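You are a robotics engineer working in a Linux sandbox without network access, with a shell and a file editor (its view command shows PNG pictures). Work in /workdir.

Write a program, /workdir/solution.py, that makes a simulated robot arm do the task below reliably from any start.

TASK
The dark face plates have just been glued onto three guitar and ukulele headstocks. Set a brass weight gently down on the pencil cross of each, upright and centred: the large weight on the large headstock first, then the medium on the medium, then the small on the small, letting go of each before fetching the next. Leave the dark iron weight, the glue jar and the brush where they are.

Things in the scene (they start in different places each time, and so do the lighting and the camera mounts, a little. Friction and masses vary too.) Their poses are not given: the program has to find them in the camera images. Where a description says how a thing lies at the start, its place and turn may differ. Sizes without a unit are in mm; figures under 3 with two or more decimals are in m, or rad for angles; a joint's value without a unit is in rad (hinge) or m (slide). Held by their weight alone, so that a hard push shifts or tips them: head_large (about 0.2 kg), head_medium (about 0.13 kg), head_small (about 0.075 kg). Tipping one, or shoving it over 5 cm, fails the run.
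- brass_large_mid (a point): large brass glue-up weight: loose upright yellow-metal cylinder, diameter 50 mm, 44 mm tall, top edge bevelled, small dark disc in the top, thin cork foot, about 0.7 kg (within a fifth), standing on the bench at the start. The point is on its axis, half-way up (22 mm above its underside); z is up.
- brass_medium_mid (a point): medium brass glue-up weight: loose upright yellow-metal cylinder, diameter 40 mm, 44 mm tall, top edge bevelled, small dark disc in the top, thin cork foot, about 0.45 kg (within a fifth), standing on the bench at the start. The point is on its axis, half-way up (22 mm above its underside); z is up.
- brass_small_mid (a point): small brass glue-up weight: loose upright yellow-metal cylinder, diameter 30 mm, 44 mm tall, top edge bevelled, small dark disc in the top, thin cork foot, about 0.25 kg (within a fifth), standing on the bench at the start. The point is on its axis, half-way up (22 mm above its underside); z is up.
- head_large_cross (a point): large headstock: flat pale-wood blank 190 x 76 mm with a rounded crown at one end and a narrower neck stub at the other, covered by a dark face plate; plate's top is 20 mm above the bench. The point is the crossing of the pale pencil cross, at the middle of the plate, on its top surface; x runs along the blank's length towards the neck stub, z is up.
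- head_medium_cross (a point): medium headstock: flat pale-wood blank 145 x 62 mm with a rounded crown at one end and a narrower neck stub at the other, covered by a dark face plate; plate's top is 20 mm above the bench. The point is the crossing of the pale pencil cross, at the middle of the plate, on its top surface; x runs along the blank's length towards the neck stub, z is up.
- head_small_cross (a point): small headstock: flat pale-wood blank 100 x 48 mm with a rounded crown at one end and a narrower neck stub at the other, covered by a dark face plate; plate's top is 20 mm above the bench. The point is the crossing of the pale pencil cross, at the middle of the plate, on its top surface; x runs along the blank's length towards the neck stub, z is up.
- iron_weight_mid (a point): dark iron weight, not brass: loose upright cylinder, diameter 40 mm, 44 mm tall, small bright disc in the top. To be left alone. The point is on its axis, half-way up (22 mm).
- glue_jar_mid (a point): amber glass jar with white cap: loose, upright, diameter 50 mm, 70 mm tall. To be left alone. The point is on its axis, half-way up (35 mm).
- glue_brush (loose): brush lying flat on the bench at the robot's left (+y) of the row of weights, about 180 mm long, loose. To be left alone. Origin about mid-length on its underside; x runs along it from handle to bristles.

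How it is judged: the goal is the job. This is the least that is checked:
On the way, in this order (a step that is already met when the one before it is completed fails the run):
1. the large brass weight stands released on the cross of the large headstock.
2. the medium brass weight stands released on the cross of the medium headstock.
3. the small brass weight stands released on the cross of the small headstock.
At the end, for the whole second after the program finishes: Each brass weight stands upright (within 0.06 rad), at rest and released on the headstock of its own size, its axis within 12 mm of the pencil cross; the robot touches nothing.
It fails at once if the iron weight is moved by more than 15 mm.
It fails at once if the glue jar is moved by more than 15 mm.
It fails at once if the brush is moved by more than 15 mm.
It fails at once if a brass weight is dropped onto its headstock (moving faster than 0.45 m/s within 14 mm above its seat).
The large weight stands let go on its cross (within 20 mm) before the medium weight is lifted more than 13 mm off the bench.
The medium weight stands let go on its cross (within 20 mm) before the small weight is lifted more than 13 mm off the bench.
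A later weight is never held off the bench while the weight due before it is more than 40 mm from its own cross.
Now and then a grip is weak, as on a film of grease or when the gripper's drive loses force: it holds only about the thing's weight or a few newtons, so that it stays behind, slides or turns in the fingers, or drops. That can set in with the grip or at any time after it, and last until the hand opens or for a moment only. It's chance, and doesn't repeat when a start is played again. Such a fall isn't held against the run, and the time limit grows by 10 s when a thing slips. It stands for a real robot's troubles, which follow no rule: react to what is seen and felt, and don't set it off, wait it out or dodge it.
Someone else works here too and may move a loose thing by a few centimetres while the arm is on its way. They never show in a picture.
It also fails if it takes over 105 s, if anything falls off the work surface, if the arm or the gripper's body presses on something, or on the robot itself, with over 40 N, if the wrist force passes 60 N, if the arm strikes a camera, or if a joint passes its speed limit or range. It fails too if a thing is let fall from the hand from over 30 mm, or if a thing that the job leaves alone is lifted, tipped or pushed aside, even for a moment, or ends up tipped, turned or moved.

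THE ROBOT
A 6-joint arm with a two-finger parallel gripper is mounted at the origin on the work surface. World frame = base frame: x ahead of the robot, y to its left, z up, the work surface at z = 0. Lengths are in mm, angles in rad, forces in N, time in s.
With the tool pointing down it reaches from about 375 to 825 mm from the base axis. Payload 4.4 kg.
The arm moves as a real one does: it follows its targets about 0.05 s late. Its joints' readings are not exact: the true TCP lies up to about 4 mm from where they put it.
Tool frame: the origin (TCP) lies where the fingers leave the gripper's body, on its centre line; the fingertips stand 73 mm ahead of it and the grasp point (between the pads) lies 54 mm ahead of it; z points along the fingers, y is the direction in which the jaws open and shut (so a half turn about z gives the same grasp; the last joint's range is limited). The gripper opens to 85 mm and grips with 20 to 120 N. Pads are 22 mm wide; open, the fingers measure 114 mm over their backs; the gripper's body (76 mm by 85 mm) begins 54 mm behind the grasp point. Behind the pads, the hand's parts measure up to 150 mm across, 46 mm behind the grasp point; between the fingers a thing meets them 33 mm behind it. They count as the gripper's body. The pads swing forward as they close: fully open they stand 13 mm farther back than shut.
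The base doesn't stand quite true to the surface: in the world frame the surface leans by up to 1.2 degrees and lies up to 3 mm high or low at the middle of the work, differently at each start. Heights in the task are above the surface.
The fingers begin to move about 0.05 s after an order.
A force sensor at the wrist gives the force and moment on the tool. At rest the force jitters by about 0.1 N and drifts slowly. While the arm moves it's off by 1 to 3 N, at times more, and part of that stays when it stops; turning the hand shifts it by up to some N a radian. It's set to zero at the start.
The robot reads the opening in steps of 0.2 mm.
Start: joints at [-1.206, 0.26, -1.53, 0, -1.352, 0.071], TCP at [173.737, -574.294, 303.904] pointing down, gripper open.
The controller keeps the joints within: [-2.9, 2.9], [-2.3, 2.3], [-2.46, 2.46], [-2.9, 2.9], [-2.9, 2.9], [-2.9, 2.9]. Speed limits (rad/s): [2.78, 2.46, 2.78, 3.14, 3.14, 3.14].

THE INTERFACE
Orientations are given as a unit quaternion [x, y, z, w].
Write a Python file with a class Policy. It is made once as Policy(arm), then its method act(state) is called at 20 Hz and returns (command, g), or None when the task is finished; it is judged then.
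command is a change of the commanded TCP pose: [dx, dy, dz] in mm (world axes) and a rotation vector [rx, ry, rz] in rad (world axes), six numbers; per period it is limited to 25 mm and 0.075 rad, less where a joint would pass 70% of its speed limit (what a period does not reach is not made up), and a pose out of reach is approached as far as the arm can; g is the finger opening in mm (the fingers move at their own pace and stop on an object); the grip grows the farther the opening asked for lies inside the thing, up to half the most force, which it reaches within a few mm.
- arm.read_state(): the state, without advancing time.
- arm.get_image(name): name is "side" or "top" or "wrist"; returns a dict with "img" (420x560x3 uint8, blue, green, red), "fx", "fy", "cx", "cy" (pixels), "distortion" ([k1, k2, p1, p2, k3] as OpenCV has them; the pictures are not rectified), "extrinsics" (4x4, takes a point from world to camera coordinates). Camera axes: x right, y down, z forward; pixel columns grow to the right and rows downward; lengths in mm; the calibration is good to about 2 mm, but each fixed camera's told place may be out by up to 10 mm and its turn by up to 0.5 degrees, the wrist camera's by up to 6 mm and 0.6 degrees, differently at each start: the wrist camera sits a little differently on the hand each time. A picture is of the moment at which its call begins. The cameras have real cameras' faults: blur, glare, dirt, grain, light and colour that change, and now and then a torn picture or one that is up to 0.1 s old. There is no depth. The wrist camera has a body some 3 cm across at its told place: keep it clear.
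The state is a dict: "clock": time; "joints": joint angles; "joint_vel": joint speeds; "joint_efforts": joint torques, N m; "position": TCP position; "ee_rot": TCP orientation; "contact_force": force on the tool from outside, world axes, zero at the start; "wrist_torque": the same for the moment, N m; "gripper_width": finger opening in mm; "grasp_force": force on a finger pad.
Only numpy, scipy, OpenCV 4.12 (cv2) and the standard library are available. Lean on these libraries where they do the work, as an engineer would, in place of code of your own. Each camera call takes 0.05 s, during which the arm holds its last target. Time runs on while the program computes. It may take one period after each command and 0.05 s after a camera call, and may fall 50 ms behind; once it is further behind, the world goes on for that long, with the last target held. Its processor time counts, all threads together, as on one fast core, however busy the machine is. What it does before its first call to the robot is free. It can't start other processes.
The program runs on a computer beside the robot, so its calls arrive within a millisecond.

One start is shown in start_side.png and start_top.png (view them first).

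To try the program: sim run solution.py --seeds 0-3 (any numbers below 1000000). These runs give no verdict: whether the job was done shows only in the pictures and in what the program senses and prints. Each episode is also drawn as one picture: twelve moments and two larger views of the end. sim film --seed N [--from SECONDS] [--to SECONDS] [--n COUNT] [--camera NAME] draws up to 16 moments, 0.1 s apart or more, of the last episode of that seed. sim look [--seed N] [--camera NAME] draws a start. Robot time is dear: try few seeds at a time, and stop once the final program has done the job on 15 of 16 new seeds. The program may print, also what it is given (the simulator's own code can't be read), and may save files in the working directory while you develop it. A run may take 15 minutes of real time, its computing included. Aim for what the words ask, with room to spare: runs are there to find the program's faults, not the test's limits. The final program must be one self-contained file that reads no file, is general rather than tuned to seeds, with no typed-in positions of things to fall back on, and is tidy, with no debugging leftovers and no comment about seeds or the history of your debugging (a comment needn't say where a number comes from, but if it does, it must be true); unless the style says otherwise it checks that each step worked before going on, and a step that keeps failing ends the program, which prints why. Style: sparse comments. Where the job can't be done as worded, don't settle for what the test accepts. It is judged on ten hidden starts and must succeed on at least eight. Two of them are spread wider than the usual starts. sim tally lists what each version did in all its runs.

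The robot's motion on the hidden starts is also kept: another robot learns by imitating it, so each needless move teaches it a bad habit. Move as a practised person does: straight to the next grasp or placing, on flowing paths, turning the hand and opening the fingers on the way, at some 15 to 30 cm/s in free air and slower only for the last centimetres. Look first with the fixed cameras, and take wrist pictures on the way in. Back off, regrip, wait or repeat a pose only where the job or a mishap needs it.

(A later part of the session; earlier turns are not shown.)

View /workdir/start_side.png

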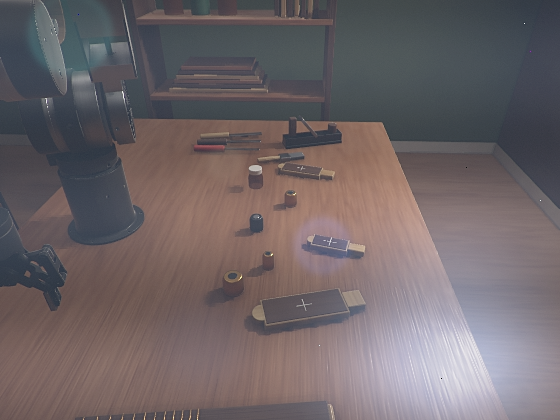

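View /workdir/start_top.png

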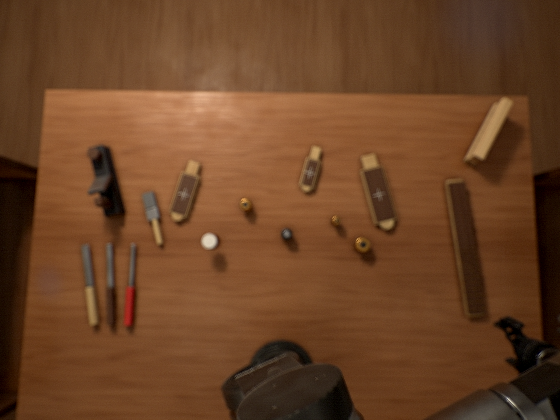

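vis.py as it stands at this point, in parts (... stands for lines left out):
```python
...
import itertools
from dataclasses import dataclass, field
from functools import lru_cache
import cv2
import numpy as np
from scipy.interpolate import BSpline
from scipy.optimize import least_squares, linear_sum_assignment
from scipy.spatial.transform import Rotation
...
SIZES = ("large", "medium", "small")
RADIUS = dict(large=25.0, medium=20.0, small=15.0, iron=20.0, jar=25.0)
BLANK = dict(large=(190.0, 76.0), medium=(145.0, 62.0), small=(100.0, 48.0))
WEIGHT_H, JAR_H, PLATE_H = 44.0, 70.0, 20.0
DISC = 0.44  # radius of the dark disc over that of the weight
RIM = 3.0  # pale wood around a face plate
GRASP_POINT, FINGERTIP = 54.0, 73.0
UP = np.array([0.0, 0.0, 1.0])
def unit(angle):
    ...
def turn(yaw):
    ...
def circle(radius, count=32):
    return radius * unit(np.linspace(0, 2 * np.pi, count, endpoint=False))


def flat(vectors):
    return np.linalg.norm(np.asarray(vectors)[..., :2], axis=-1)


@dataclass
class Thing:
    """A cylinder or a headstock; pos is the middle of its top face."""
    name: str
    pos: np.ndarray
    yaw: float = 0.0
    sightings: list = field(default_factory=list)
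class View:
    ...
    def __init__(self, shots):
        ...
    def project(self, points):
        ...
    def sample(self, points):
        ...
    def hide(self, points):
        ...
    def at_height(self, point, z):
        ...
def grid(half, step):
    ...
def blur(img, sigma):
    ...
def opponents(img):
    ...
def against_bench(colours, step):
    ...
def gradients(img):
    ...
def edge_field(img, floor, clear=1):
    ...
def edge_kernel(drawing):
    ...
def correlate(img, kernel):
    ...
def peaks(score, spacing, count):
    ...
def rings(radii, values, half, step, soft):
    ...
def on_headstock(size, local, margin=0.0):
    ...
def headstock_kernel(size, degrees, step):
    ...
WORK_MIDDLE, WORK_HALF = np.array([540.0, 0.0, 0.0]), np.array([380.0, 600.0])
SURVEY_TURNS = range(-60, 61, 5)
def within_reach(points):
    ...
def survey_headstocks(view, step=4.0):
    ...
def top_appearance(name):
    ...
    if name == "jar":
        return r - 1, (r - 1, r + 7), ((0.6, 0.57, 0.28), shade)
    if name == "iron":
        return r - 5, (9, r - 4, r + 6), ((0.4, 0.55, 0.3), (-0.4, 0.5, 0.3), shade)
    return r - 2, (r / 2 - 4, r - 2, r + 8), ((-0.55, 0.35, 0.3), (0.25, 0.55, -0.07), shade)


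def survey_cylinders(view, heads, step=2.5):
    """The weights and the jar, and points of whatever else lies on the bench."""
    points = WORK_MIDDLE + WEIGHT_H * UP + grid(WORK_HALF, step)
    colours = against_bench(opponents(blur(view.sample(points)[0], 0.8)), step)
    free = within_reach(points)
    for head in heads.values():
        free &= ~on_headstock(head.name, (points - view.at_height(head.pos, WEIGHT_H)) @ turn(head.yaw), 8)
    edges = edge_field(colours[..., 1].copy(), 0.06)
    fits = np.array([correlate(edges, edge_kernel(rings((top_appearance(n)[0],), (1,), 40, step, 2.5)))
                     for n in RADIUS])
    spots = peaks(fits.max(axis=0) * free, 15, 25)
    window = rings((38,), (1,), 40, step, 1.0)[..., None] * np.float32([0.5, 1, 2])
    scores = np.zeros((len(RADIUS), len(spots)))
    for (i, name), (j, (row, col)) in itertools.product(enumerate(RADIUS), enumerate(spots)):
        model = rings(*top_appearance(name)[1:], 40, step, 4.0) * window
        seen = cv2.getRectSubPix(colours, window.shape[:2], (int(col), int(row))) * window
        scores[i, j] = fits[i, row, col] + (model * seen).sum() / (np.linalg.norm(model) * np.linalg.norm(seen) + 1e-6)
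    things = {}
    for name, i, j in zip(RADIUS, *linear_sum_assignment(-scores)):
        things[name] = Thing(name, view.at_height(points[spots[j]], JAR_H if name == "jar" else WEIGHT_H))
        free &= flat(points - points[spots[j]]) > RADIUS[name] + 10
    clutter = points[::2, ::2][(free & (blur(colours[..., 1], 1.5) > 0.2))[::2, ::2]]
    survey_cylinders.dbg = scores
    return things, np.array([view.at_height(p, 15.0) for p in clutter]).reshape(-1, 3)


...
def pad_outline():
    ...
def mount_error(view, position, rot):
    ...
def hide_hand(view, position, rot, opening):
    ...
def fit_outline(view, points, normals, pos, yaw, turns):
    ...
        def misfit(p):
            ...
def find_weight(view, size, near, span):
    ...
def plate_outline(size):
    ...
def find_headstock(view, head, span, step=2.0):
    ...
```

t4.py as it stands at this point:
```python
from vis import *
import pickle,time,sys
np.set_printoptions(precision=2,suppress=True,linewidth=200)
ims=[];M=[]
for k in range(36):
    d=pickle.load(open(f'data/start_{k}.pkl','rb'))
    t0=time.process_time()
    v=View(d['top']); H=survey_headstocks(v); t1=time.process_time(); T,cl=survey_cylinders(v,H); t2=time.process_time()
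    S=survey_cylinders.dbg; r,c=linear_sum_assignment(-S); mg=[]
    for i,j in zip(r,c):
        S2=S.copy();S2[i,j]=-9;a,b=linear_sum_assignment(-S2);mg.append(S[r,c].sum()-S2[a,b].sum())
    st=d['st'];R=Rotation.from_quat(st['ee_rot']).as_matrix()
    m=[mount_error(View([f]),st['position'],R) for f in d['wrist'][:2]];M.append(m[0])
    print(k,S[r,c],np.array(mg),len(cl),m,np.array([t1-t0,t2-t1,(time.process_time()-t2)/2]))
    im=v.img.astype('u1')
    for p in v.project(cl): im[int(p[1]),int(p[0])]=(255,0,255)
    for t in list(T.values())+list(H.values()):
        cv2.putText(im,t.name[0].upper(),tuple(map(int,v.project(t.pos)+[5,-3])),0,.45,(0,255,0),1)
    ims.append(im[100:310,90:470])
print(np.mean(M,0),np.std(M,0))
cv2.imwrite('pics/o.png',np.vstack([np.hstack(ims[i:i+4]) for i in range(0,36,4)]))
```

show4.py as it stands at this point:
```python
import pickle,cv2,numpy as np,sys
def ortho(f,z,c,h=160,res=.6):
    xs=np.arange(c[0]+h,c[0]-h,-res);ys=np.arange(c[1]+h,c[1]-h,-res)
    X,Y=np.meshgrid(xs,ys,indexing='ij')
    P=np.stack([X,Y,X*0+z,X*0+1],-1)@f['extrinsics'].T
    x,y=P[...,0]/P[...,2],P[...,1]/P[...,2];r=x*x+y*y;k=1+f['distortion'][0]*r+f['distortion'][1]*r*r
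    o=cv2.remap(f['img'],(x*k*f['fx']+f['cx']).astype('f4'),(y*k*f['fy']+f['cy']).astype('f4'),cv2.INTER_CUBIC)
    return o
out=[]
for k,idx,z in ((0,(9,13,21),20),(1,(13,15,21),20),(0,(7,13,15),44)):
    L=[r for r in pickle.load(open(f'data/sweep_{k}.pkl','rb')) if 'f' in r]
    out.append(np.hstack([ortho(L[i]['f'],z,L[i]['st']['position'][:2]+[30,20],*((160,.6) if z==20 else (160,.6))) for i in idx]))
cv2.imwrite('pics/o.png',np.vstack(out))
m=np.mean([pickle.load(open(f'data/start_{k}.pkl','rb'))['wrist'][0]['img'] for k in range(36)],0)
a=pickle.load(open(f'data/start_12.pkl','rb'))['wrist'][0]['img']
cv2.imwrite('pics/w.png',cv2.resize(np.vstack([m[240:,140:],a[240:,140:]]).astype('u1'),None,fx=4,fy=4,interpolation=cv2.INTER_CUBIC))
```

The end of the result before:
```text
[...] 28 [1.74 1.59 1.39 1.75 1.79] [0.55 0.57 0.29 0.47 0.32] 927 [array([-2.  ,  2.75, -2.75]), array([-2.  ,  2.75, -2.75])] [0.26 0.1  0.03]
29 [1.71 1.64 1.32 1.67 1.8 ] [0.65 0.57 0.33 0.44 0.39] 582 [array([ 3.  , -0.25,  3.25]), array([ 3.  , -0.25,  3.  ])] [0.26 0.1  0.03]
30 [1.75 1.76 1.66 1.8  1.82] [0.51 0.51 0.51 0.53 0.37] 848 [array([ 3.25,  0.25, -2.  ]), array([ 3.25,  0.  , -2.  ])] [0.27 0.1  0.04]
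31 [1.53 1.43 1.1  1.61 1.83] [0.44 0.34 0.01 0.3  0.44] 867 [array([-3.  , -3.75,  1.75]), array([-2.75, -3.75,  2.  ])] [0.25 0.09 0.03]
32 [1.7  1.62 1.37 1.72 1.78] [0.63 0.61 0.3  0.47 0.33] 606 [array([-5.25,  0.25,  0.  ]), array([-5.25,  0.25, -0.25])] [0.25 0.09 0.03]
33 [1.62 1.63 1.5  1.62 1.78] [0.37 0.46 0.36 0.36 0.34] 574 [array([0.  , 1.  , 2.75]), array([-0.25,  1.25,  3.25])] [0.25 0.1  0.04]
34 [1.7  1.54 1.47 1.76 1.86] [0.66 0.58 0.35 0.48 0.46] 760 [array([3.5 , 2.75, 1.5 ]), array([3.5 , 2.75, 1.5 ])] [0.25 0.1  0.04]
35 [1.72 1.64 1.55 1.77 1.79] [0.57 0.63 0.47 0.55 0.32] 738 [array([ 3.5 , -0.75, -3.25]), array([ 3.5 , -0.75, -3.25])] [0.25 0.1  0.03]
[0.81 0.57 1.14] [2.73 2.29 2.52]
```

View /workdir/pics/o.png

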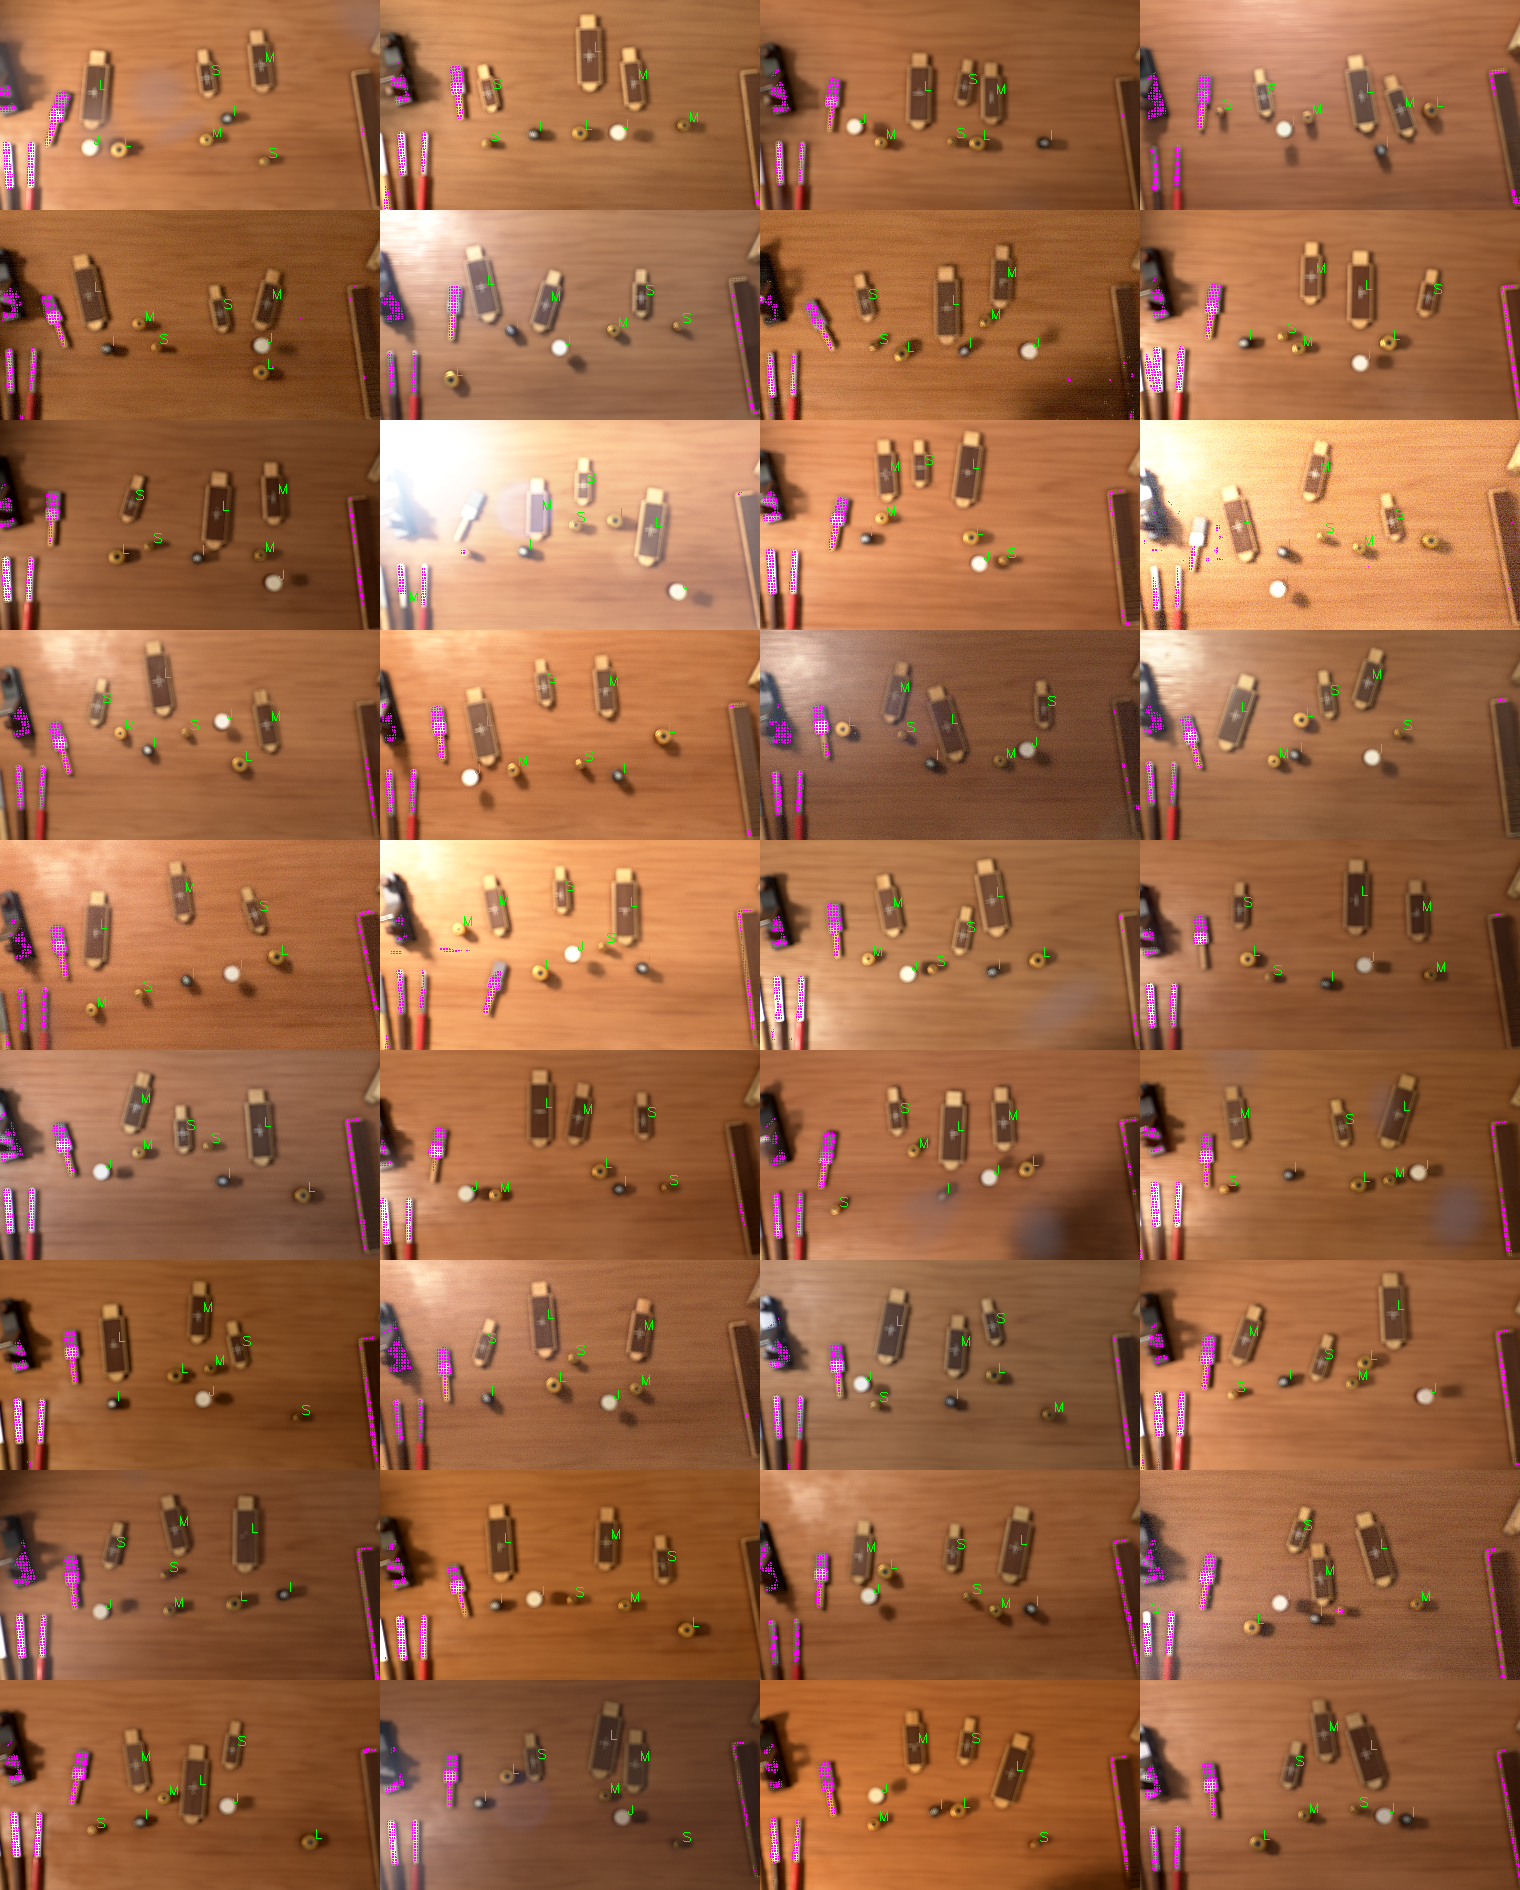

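```bash
cd /workdir; python3 - <<'E'
s=open('vis.py').read()
s=s.replace('''def survey_cylinders(view, heads, step=2.5):''','''def edge_contrast(colours, curves, shifts):
    """Mean colour step across pixel curves (0 to 1), for each shift of them all."""
    total = 0
    for curve in curves:
        along = np.gradient(curve, axis=0)
        across = along[:, ::-1] * [1, -1] / np.linalg.norm(along, axis=1, keepdims=True)
        one, other = (cv2.remap(colours, np.float32(curve + s * across + shifts[:, None]), None, cv2.INTER_LINEAR)
                      for s in (-0.8, 0.8))
        total = total + np.tanh(np.linalg.norm((one - other).mean(axis=1), axis=1) / 0.25)
    return total / len(curves)


def side_witness(side, heads):
    """Gives a function that rates an upright cylinder's outline in the side picture."""
    colours = opponents(side.img) * np.float32([1, 0.7, 2])
    curves = []
    for head in heads.values():
        corners = np.array([[1, 1, 0], [1, -1, 0], [-1, -1, 0], [-1, 1, 0]]) * (np.array([*BLANK[head.name], 0]) / 2 - RIM)
        lines = [*zip(corners, np.roll(corners, 1, axis=0)), ((0, -18, 0), (0, 18, 0))]
        curves += [side.project(head.pos + np.linspace(a, b, 12) @ turn(head.yaw).T) for a, b in lines[:4]]
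    shifts = grid(14, 1)[..., :2].reshape(-1, 2)
    shifts = shifts[edge_contrast(colours, curves, shifts).argmax()] + grid(3, 0.5)[..., :2].reshape(-1, 2)

    def rate(name, top):
        r, foot = RADIUS[name], top * [1, 1, 0]
        facing = np.arctan2(*(side.eye - top)[1::-1])
        arc = unit(facing + np.linspace(-1.1, 1.1, 8))
        flanks = [np.linspace(foot + 3 * UP, top - 7 * UP, 8) + r * unit(facing + s * np.pi / 2) for s in (-1, 1)]
        rims = [foot + r * arc, top - (r - 3) * arc, top - 3 * UP + (r - 1) * arc]
        return edge_contrast(colours, [side.project(c) for c in flanks + rims], shifts).max()

    return rate


def survey_cylinders(view, side, heads, step=2.5):''').replace(", ((0, -18, 0), (0, 18, 0))]","]").replace("lines[:4]","lines")
s=s.replace('''+ 1e-6)
''','''+ 1e-6)
        if scores[i, j] > 0.7:
            scores[i, j] += 1.5 * rate(name, view.at_height(points[row, col], height(name)))
''').replace("    scores = np.zeros((len(RADIUS)","    rate = side_witness(side, heads)\n    scores = np.zeros((len(RADIUS)")
s=s.replace('JAR_H if name == "jar" else WEIGHT_H))','height(name)))').replace('''@dataclass''','''def height(name):
    return JAR_H if name == "jar" else WEIGHT_H


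@dataclass''')
s=s.replace("(blur(colours[..., 1], 1.5) > 0.2)","(np.hypot(tint[..., 1], 2 * tint[..., 2]) > 0.2)").replace("    clutter = points","    tint = blur(colours, 1.5)\n    clutter = points")
s=s.replace("59.5","58.8").replace("56.0","54.0")
open('vis.py','w').write(s)
E
sed -i "s/survey_cylinders(v,H)/survey_cylinders(v,View(d['side'][:2]),H)/; s/,len(cl),m,/,len(cl),/" t4.py; python3 t4.py
```

View /workdir/pics/o.png

```text
0 [3.14 3.2  3.   3.18 3.08] [0.85 0.97 0.78 0.64 0.58] 1076 [0.52 0.25 0.05]
1 [3.07 2.91 2.72 2.94 3.27] [1.01 0.81 0.68 0.58 0.83] 1406 [0.39 0.23 0.05]
2 [3.17 3.03 3.01 3.06 3.3 ] [1.05 0.76 0.73 0.58 0.95] 1164 [0.38 0.24 0.05]
3 [2.87 2.89 2.64 3.24 3.09] [0.84 0.84 0.36 0.84 1.03] 1349 [0.37 0.29 0.05]
4 [2.83 2.87 2.63 2.9  3.14] [0.85 0.92 0.65 0.69 0.87] 1869 [0.37 0.22 0.05]
5 [2.99 2.91 2.72 3.06 3.21] [0.98 0.97 0.66 0.82 1.1 ] 1162 [0.38 0.24 0.05]
6 [2.87 2.68 2.4  2.79 2.89] [1.14 0.89 0.43 0.52 1.11] 1942 [0.38 0.21 0.05]
7 [3.12 3.06 2.95 2.85 2.92] [0.95 0.95 0.95 0.63 0.7 ] 1410 [0.27 0.16 0.04]
8 [2.89 3.05 3.01 3.   3.15] [0.8  1.06 0.93 0.86 0.9 ] 1596 [0.31 0.17 0.04]
9 [2.78 2.39 2.63 2.88 3.1 ] [1.13 0.36 0.51 0.36 1.39] 737 [0.27 0.15 0.04]
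10 [3.15 3.11 2.54 3.15 3.23] [1.15 1.07 0.46 0.84 1.21] 1334 [0.27 0.18 0.05]
11 [2.59 2.46 2.4  2.66 3.1 ] [1.01 0.7  0.45 0.47 1.45] 1996 [0.32 0.15 0.04]
12 [2.99 2.49 2.58 2.7  3.2 ] [1.04 0.51 0.56 0.42 1.2 ] 1076 [0.34 0.18 0.04]
13 [2.73 2.68 2.61 3.11 3.19] [0.66 0.91 0.73 0.9  0.85] 1125 [0.34 0.22 0.05]
14 [2.88 2.63 2.72 3.07 3.17] [0.67 0.67 0.65 0.72 0.66] 1190 [0.33 0.22 0.05]
15 [3.06 2.87 2.78 3.13 3.19] [1.1  1.04 0.83 0.88 1.04] 1014 [0.34 0.2  0.04]
16 [2.86 2.96 2.87 3.21 3.23] [0.66 0.74 0.86 0.91 0.92] 1332 [0.32 0.17 0.04]
17 [3.02 2.8  2.74 3.03 3.14] [1.31 1.   0.98 1.   1.26] 1458 [0.27 0.16 0.04]
18 [2.83 2.98 2.71 2.79 3.14] [0.88 0.97 0.61 0.42 0.9 ] 1125 [0.27 0.16 0.04]
19 [3.16 2.8  2.94 3.14 3.23] [0.97 0.77 0.84 0.85 0.68] 926 [0.34 0.17 0.04]
20 [2.89 3.03 3.03 3.07 3.23] [0.76 0.87 0.76 0.84 0.95] 1410 [0.3  0.21 0.04]
21 [3.02 2.87 2.78 2.94 3.1 ] [0.96 0.83 0.71 0.85 0.74] 1136 [0.32 0.19 0.04]
22 [3.07 3.08 2.92 2.8  3.26] [0.97 1.03 0.81 0.37 1.08] 1349 [0.31 0.19 0.04]
23 [3.06 2.9  2.62 2.93 3.18] [1.11 0.85 0.52 0.63 0.96] 1439 [0.29 0.2  0.04]
24 [3.01 2.86 2.36 2.99 3.16] [0.99 0.77 0.38 0.57 0.91] 1962 [0.39 0.23 0.06]
25 [2.93 2.79 2.86 3.02 3.06] [0.93 0.87 0.83 0.73 0.85] 1166 [0.39 0.22 0.05]
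26 [2.62 2.22 2.14 2.46 2.8 ] [0.52 0.27 0.21 0.3  0.48] 1239 [0.39 0.25 0.06]
27 [3.08 2.99 2.76 3.07 3.07] [0.93 1.02 0.76 0.87 0.77] 1545 [0.41 0.27 0.06]
28 [2.98 2.99 2.81 2.92 3.22] [0.92 0.82 0.71 0.66 1.01] 1442 [0.43 0.28 0.06]
29 [2.54 2.49 2.   2.67 2.86] [0.93 0.8  0.31 0.68 1.01] 1523 [0.38 0.22 0.05]
30 [3.03 2.76 2.9  3.02 3.24] [1.06 0.95 0.97 0.9  0.95] 1455 [0.34 0.21 0.04]
31 [2.71 2.58 2.47 2.79 2.77] [0.85 0.66 0.68 0.93 0.6 ] 1400 [0.33 0.19 0.04]
32 [2.44 2.56 2.37 2.69 2.85] [0.74 0.86 0.57 0.66 0.87] 1496 [0.29 0.23 0.06]
33 [3.03 3.05 2.8  3.1  3.24] [0.82 0.61 0.72 0.61 0.84] 1165 [0.33 0.2  0.04]
34 [3.11 2.97 2.81 3.01 3.32] [1.09 1.1  0.77 0.78 1.09] 1664 [0.31 0.2  0.04]
35 [3.07 2.96 2.85 3.05 3.12] [1.18 1.09 0.85 1.03 0.98] 1237 [0.29 0.19 0.04]
[0.43 0.6  0.24] [2.67 2.29 2.49]
```

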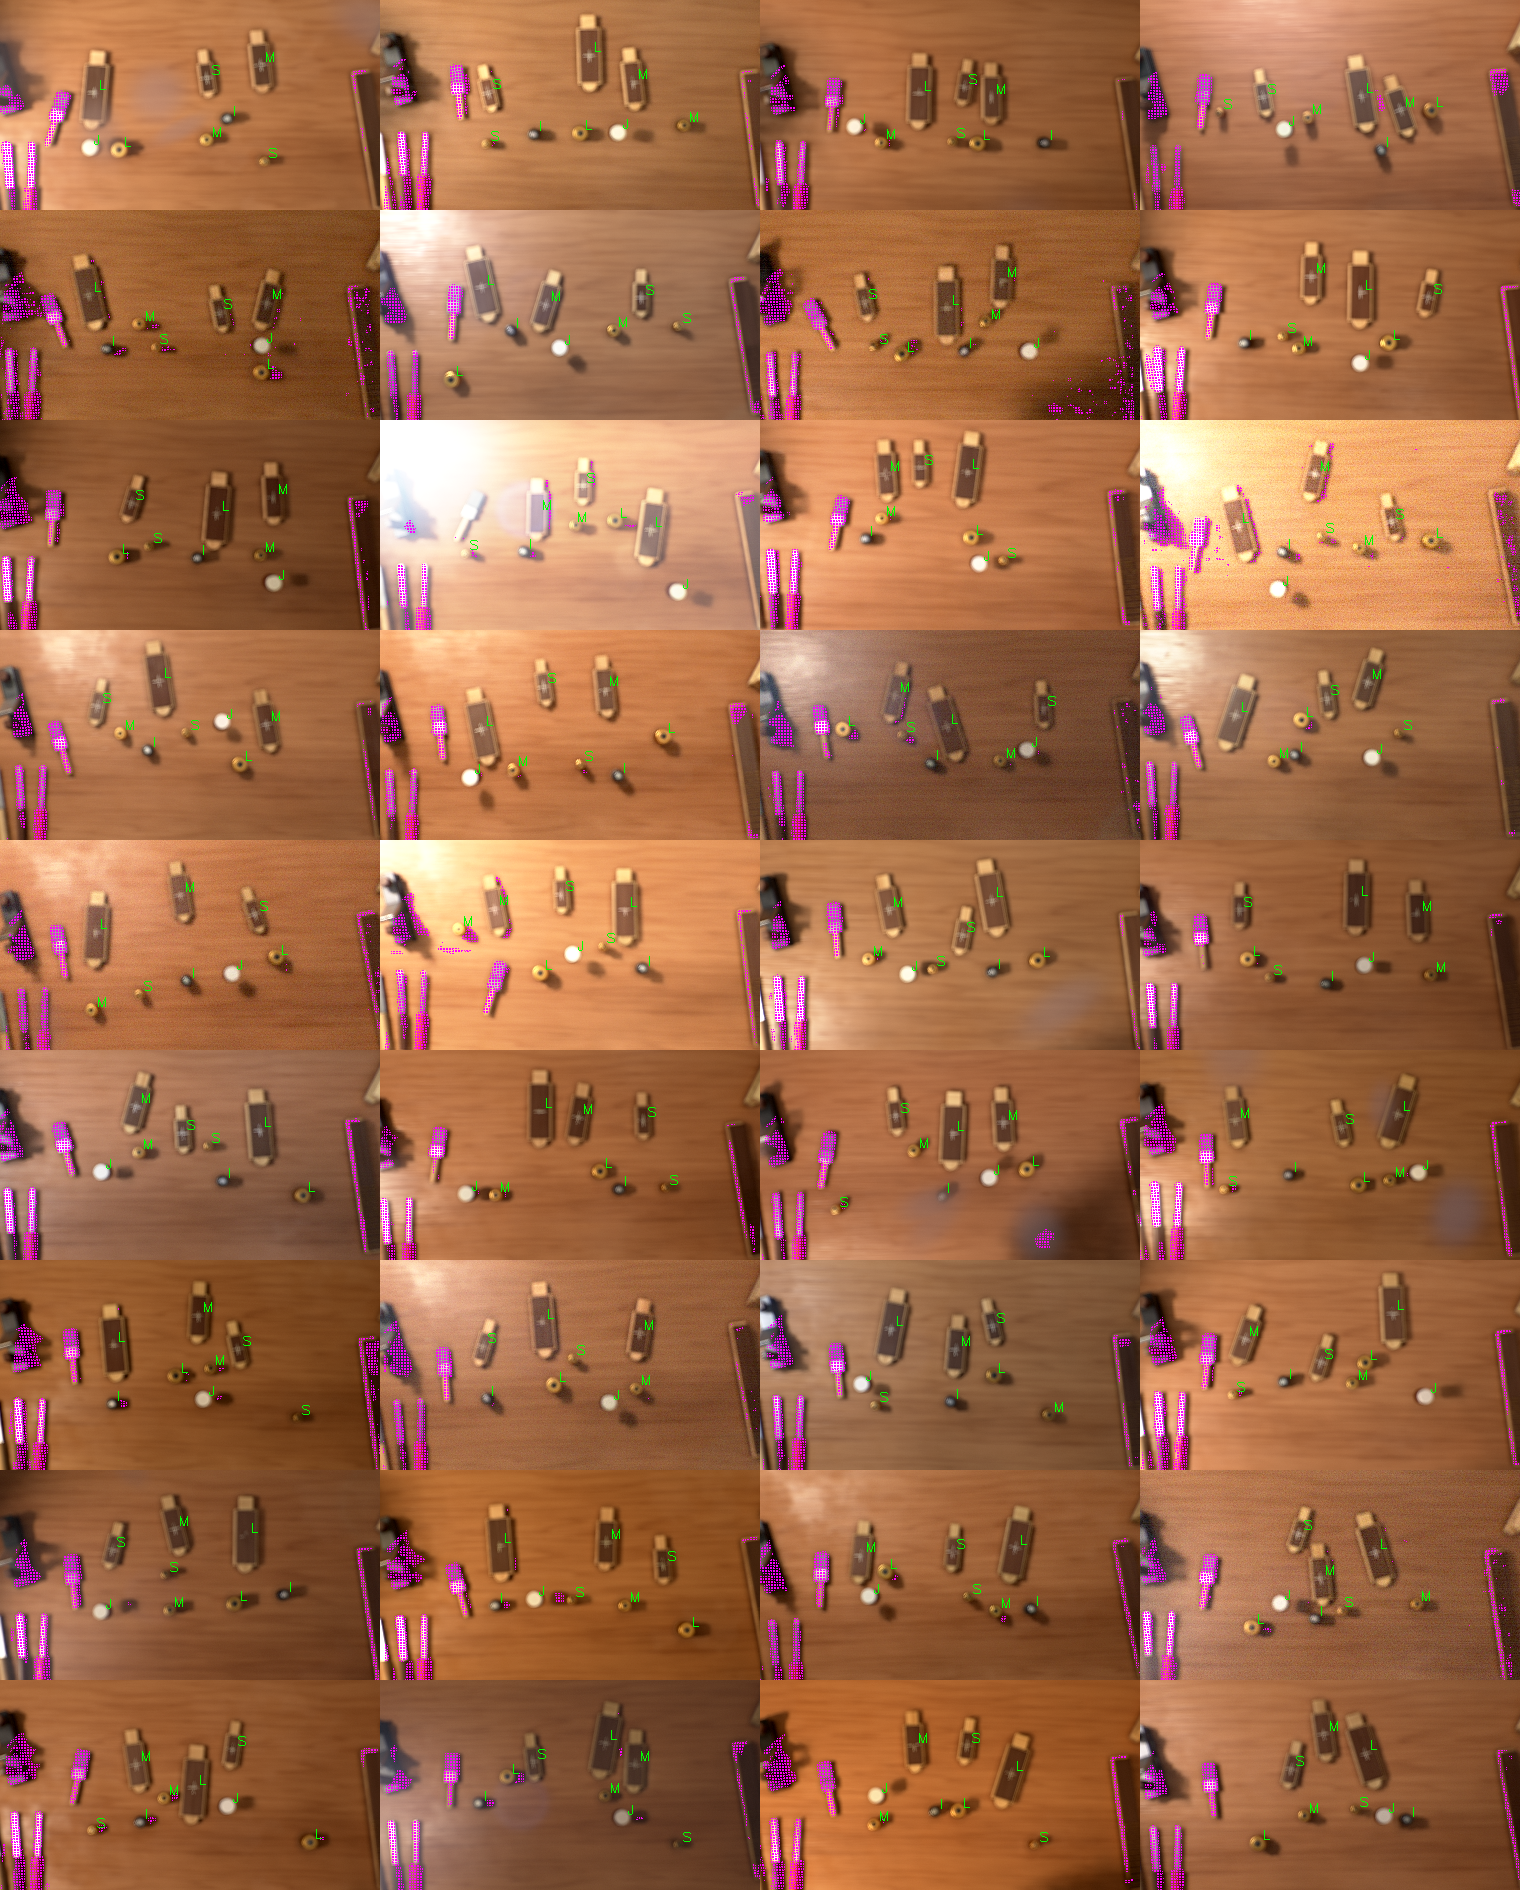

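```bash
cd /workdir; sed -i 's/(np.hypot(tint\[..., 1\], 2 \* tint\[..., 2\]) > 0.2)/((tint[..., 1] > 0.2) | (tint[..., 2] > 0.1) \& (tint[..., 0] > -0.15))/; s/grid(3, 0.5)/grid(4, 0.5)/' vis.py
cat > t5.py <<'E'
from vis import *
import pickle,time,sys
np.set_printoptions(precision=1,suppress=True,linewidth=200)
ims=[]
for k,j in ((0,11),(1,6)):
    d=pickle.load(open(f'data/start_{j}.pkl','rb'))
    v=View(d['top']); H=survey_headstocks(v); T,cl=survey_cylinders(v,View(d['side']),H)
    st=d['st'];R=Rotation.from_quat(st['ee_rot']).as_matrix(); m=mount_error(View(d['wrist']),st['position'],R)
    L=[r for r in pickle.load(open(f'data/sweep_{k}.pkl','rb')) if 'f' in r]
    V=[]
    for r in L:
        st=r['st0'];R=Rotation.from_quat(st['ee_rot']).as_matrix();v=View([r['f']]);v.eye=v.eye+R@m;hide_hand(v,st['position'],R,st['gripper_width']);V.append(v)
    for i in (10,-1): ims.append(V[i].img*(.6+.4*V[i].clear[...,None]))
    for s in SIZES:
        print(s,T[s].pos)
        for i,v in enumerate(V):
            if v.sample(T[s].pos+grid(20,10))[1].any():
                t=time.process_time();p=find_weight(v,s,T[s].pos,60);t=time.process_time()-t;print('  ',i,p,find_weight.dbg,round(t,3),[find_weight(v,o,T[s].pos,60) for o in SIZES if o!=s])
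        print('head',s,H[s].pos,H[s].yaw)
        for i,v in enumerate(V):
            if v.sample(H[s].pos+grid(60,10))[1].any():
                t=time.process_time();p=find_headstock(v,H[s],50);print('  ',i,p and (p[0],round(p[1],3)),*find_headstock.dbg,round(time.process_time()-t,3))
cv2.imwrite('pics/o.png',np.hstack(ims[:3]+ims[3:]).astype('u1'))
E
python3 t5.py | sed 's/np.int64//g;s/np.float64//g'
```

View /workdir/pics/o.png

```text
large [ 482.5 -325.    44. ]
   2 None (0.21, np.False_) 0.019 [None, None]
   3 [ 479.8 -322.7   26.5] (0.82, (0.95)) 0.015 [None, None]
   4 [ 475.2 -330.1   38.2] (0.89, (1.0)) 0.015 [None, None]
   5 [ 473.9 -333.2   44.6] (0.78, (1.0)) 0.015 [None, None]
   6 [ 473.8 -333.1   43.1] (0.89, (1.0)) 0.014 [None, None]
   7 [ 454.1 -345.    44.8] (0.91, (1.0)) 0.015 [None, None]
   8 [ 453.  -345.6   43.8] (0.9, (1.0)) 0.014 [None, None]
   9 [ 454.2 -346.2   45.7] (0.83, (1.0)) 0.013 [None, None]
   10 [ 454.9 -346.1   46.7] (0.79, (1.0)) 0.018 [None, None]
   11 None (0.12, np.False_) 0.01 [None, None]
   12 None (0.07, np.False_) 0.009 [None, None]
head large [552. 308.  20.] 0.2617993877991494
   16 None 0.16 1.0 10 [(21), (0)] 0.076
   17 None 0.12 1.0 2 [(36), (0)] 0.04
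   18 (array([540.7, 302.2,  10.3]), (0.256)) 0.39 0.8 26 [(51), (44)] 0.042
   19 (array([540.8, 301.5,  10.5]), (0.252)) 0.37 0.82 28 [(48), (57)] 0.043
   20 (array([540.7, 300.8,  10.3]), (0.253)) 0.4 0.75 25 [(57), (42)] 0.045
   21 (array([540.1, 299.6,   8.8]), (0.256)) 0.46 0.78 23 [(59), (52)] 0.045
   22 (array([540.4, 298.8,  11.8]), (0.239)) 0.39 0.96 46 [(71), (57)] 0.039
   23 (array([540.4, 299.3,  10.3]), (0.23)) 0.39 0.91 42 [(45), (61)] 0.044
   24 (array([540.4, 300.8,   9.4]), (0.226)) 0.41 0.9 41 [(49), (63)] 0.045
   25 (array([540.6, 301.4,  10.4]), (0.225)) 0.38 0.92 42 [(56), (59)] 0.04
   26 None 0.31 0.88 30 [(57), (6)] 0.035
   27 None 0.12 1.0 7 [(15), (0)] 0.044
medium [467.5 -90.   44. ]
   8 None (0.23, np.False_) 0.02 [None, None]
   9 [452.6 -95.5  36.5] (0.86, (1.0)) 0.02 [None, None]
   10 None (0.14, np.False_) 0.011 [None, None]
   11 None (0.06, np.False_) 0.011 [None, None]
   12 None (0.13, np.False_) 0.01 [None, None]
   13 None (0.16, np.False_) 0.01 [None, None]
   14 [ 454.8 -101.5   40.1] (0.83, (1.0)) 0.018 [None, None]
   15 [ 453.6 -103.9   38.1] (0.8, (1.0)) 0.018 [None, None]
   16 None (0.08, np.False_) 0.009 [None, None]
   27 None (0.02, np.False_) 0.008 [None, None]
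head medium [720.  48.  20.] -0.2617993877991494
   11 None 0.05 1.0 3 [(12), (0)] 0.073
   12 None 0.08 0.65 17 [(3), (2)] 0.034
   13 None 0.12 1.0 17 [(8), (3)] 0.029
   14 None 0.12 1.0 17 [(8), (3)] 0.028
   15 None 0.15 0.96 17 [(7), (3)] 0.029
   16 None 0.17 1.0 17 [(8), (4)] 0.028
   18 None 0.18 1.0 17 [(7), (2)] 0.03
   19 None 0.18 1.0 17 [(7), (3)] 0.028
   20 None 0.1 0.92 8 [(0), (3)] 0.029
small [510.   32.5  44. ]
   11 None (0.18, np.False_) 0.007 [None, None]
   12 [496.9  21.8  41.2] (0.84, (0.85)) 0.012 [None, None]
   13 [499.2  19.1  46.8] (0.83, (0.975)) 0.011 [None, None]
   14 None (0.22, np.False_) 0.013 [None, None]
   15 [495.4  21.2  37.8] (0.78, (0.875)) 0.013 [None, None]
   16 [490.8  18.6  26.8] (0.78, (1.0)) 0.014 [None, None]
   17 [493.   17.8  32.1] (0.75, (1.0)) 0.012 [None, None]
   18 None (0.18, np.False_) 0.007 [None, None]
   19 None (0.15, np.False_) 0.007 [None, None]
   24 None (0.08, np.False_) 0.007 [None, None]
   25 None (0.19, np.False_) 0.012 [None, None]
   26 None (0.23, np.False_) 0.013 [None, None]
   27 [494.5  19.5  35.6] (0.67, (0.825)) 0.013 [None, None]
head small [ 552. -204.   20.] 0.17453292519943295
   4 None 0.06 0.42 0 [(11), (0)] 0.038
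   5 None 0.23 0.81 17 [(18), (4)] 0.025
   6 (array([ 544. , -210.4,   14.9]), (0.179)) 0.39 0.7 40 [(29), (12)] 0.026
   7 (array([ 543.8, -210.4,   13.4]), (0.172)) 0.51 0.75 38 [(29), (31)] 0.026
   8 (array([ 543.1, -211.6,   14.6]), (0.174)) 0.54 0.87 48 [(29), (36)] 0.026
   9 (array([ 542.2, -211.8,   13.6]), (0.18)) 0.53 0.76 48 [(30), (21)] 0.026
   10 (array([ 542.1, -212.5,   12. ]), (0.178)) 0.71 0.7 40 [(25), (26)] 0.025
   11 (array([ 542.1, -213.9,   12.3]), (0.177)) 0.69 0.62 44 [(15), (21)] 0.025
   12 (array([ 542.4, -214.8,   13.7]), (0.182)) 0.71 0.61 46 [(17), (16)] 0.024
   13 (array([ 542.7, -215.5,   14.7]), (0.188)) 0.7 0.62 48 [(14), (19)] 0.023
   14 (array([ 543. , -215.9,   15.8]), (0.192)) 0.67 0.71 48 [(15), (29)] 0.024
   15 None 0.25 0.24 5 [(23), (1)] 0.024
   16 None 0.02 0.018
large [405. 140.  44.]
   13 None (0.11, np.False_) 0.012 [None, None]
   14 None (0.01, np.False_) 0.011 [None, None]
   18 None (0.12, np.False_) 0.012 [None, None]
   19 None (0.11, np.False_) 0.011 [None, None]
   20 None (0.15, np.False_) 0.013 [None, None]
   24 None (0.1, np.False_) 0.013 [None, None]
head large [560.   0.  20.] 0.0
   10 None 0.16 0.56 21 [(34), (0)] 0.048
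   11 (array([560.8,   0.7,  22.2]), (0.029)) 0.35 0.85 42 [(59), (12)] 0.044
   12 (array([560.6,   2.1,  18.9]), (0.028)) 0.44 0.86 44 [(56), (53)] 0.043
   13 (array([560.9,   2.8,  16.2]), (0.032)) 0.46 0.83 28 [(53), (71)] 0.042
   14 (array([561.1,   2.1,  16.5]), (0.034)) 0.5 0.79 27 [(56), (66)] 0.044
   15 (array([561.1,   1.2,  16.7]), (0.037)) 0.61 0.7 33 [(50), (56)] 0.043
   16 None 0.72 0.38 32 [(25), (22)] 0.04
   17 None 0.72 0.4 36 [(14), (32)] 0.042
   18 (array([561.9,  -2.2,  14. ]), (0.047)) 0.57 0.74 13 [(65), (53)] 0.044
   19 None 0.24 0.95 13 [(0), (47)] 0.041
   20 None 0.03 0.033
   24 None 0.06 0.033
   25 None 0.21 0.98 12 [(0), (50)] 0.044
   26 (array([561.7,  -3.8,  13.8]), (0.017)) 0.33 0.91 24 [(45), (49)] 0.049
   27 (array([561.5,  -3. ,  12.6]), (0.015)) 0.48 0.89 25 [(63), (55)] 0.05
medium [ 515.  -127.5   44. ]
   7 None (0.1, np.False_) 0.013 [None, None]
   8 None (0.2, np.False_) 0.019 [None, None]
   9 [ 516.2 -122.2   39.9] (0.87, (1.0)) 0.018 [None, None]
   10 [ 516.1 -123.3   38.5] (0.88, (1.0)) 0.017 [None, None]
   11 [ 516.4 -124.8   38.6] (0.87, (1.0)) 0.018 [None, None]
   12 [ 516.9 -126.2   39.7] (0.87, (1.0)) 0.018 [None, None]
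   13 [ 514.6 -128.9   31.8] (0.87, (1.0)) 0.019 [None, None]
   14 [ 515.6 -130.7   34.3] (0.87, (1.0)) 0.02 [None, None]
   15 [ 517.7 -130.3   40. ] (0.83, (1.0)) 0.019 [None, None]
   16 None (0.19, np.False_) 0.021 [None, None]
head medium [ 656. -180.   20.] 0.0
   6 None 0.07 0.39 11 [(3), (0)] 0.038
   7 None 0.18 1.0 12 [(13), (0)] 0.037
   8 (array([ 657.3, -175.7,   12.7]), (-0.023)) 0.29 0.92 17 [(19), (23)] 0.037
   9 (array([ 656.9, -177.8,   14.8]), (-0.026)) 0.33 0.86 29 [(22), (24)] 0.035
   10 (array([ 657.2, -176.3,    8.3]), (-0.021)) 0.37 0.74 15 [(21), (30)] 0.035
   11 (array([ 657.9, -178.3,    9.3]), (-0.024)) 0.39 0.69 26 [(18), (26)] 0.036
   12 (array([ 657.9, -179.8,   11. ]), (-0.028)) 0.39 0.87 33 [(26), (29)] 0.037
   13 (array([ 658.1, -180.9,   11.9]), (-0.024)) 0.39 0.72 39 [(19), (15)] 0.044
   14 (array([ 658.2, -182. ,   12.3]), (-0.027)) 0.41 0.81 41 [(18), (23)] 0.045
   15 None 0.24 0.97 16 [(0), (22)] 0.04
   16 None 0.04 0.029
small [430. 230.  44.]
   15 None (0.1, np.False_) 0.009 [None, None]
   16 None (0.2, np.False_) 0.014 [None, None]
   21 [447.5 235.3  62.1] (0.73, (0.825)) 0.016 [None, None]
   22 None (0.27, np.False_) 0.016 [None, None]
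   23 None (0.11, np.False_) 0.009 [None, None]
   27 None (0.22, np.False_) 0.015 [None, None]
head small [576. 272.  20.] 0.2617993877991494
   16 None 0.14 0.47 8 [(22), (4)] 0.033
   17 (array([581. , 275.2,  19.7]), (0.241)) 0.42 0.73 35 [(28), (8)] 0.032
   18 (array([581.1, 275.2,  18.6]), (0.233)) 0.6 0.82 48 [(29), (29)] 0.035
   19 (array([581.1, 274.9,  17.8]), (0.242)) 0.62 0.82 48 [(27), (32)] 0.039
   20 (array([581.1, 274.2,  17.3]), (0.248)) 0.67 0.79 48 [(23), (32)] 0.038
   21 (array([581.1, 273.5,  17.2]), (0.243)) 0.69 0.89 45 [(39), (32)] 0.036
   22 (array([581.1, 271.6,  16.3]), (0.23)) 0.65 0.98 45 [(41), (41)] 0.032
   23 (array([581.1, 272.2,  15.4]), (0.218)) 0.65 0.88 48 [(29), (38)] 0.032
   24 (array([581.1, 273.1,  16. ]), (0.212)) 0.59 0.89 48 [(27), (41)] 0.032
   25 (array([581.2, 274. ,  16.1]), (0.208)) 0.55 0.85 48 [(29), (34)] 0.031
   26 (array([581.4, 274.2,  18. ]), (0.214)) 0.44 0.71 39 [(20), (17)] 0.031
   27 None 0.11 0.51 9 [(19), (3)] 0.033
```

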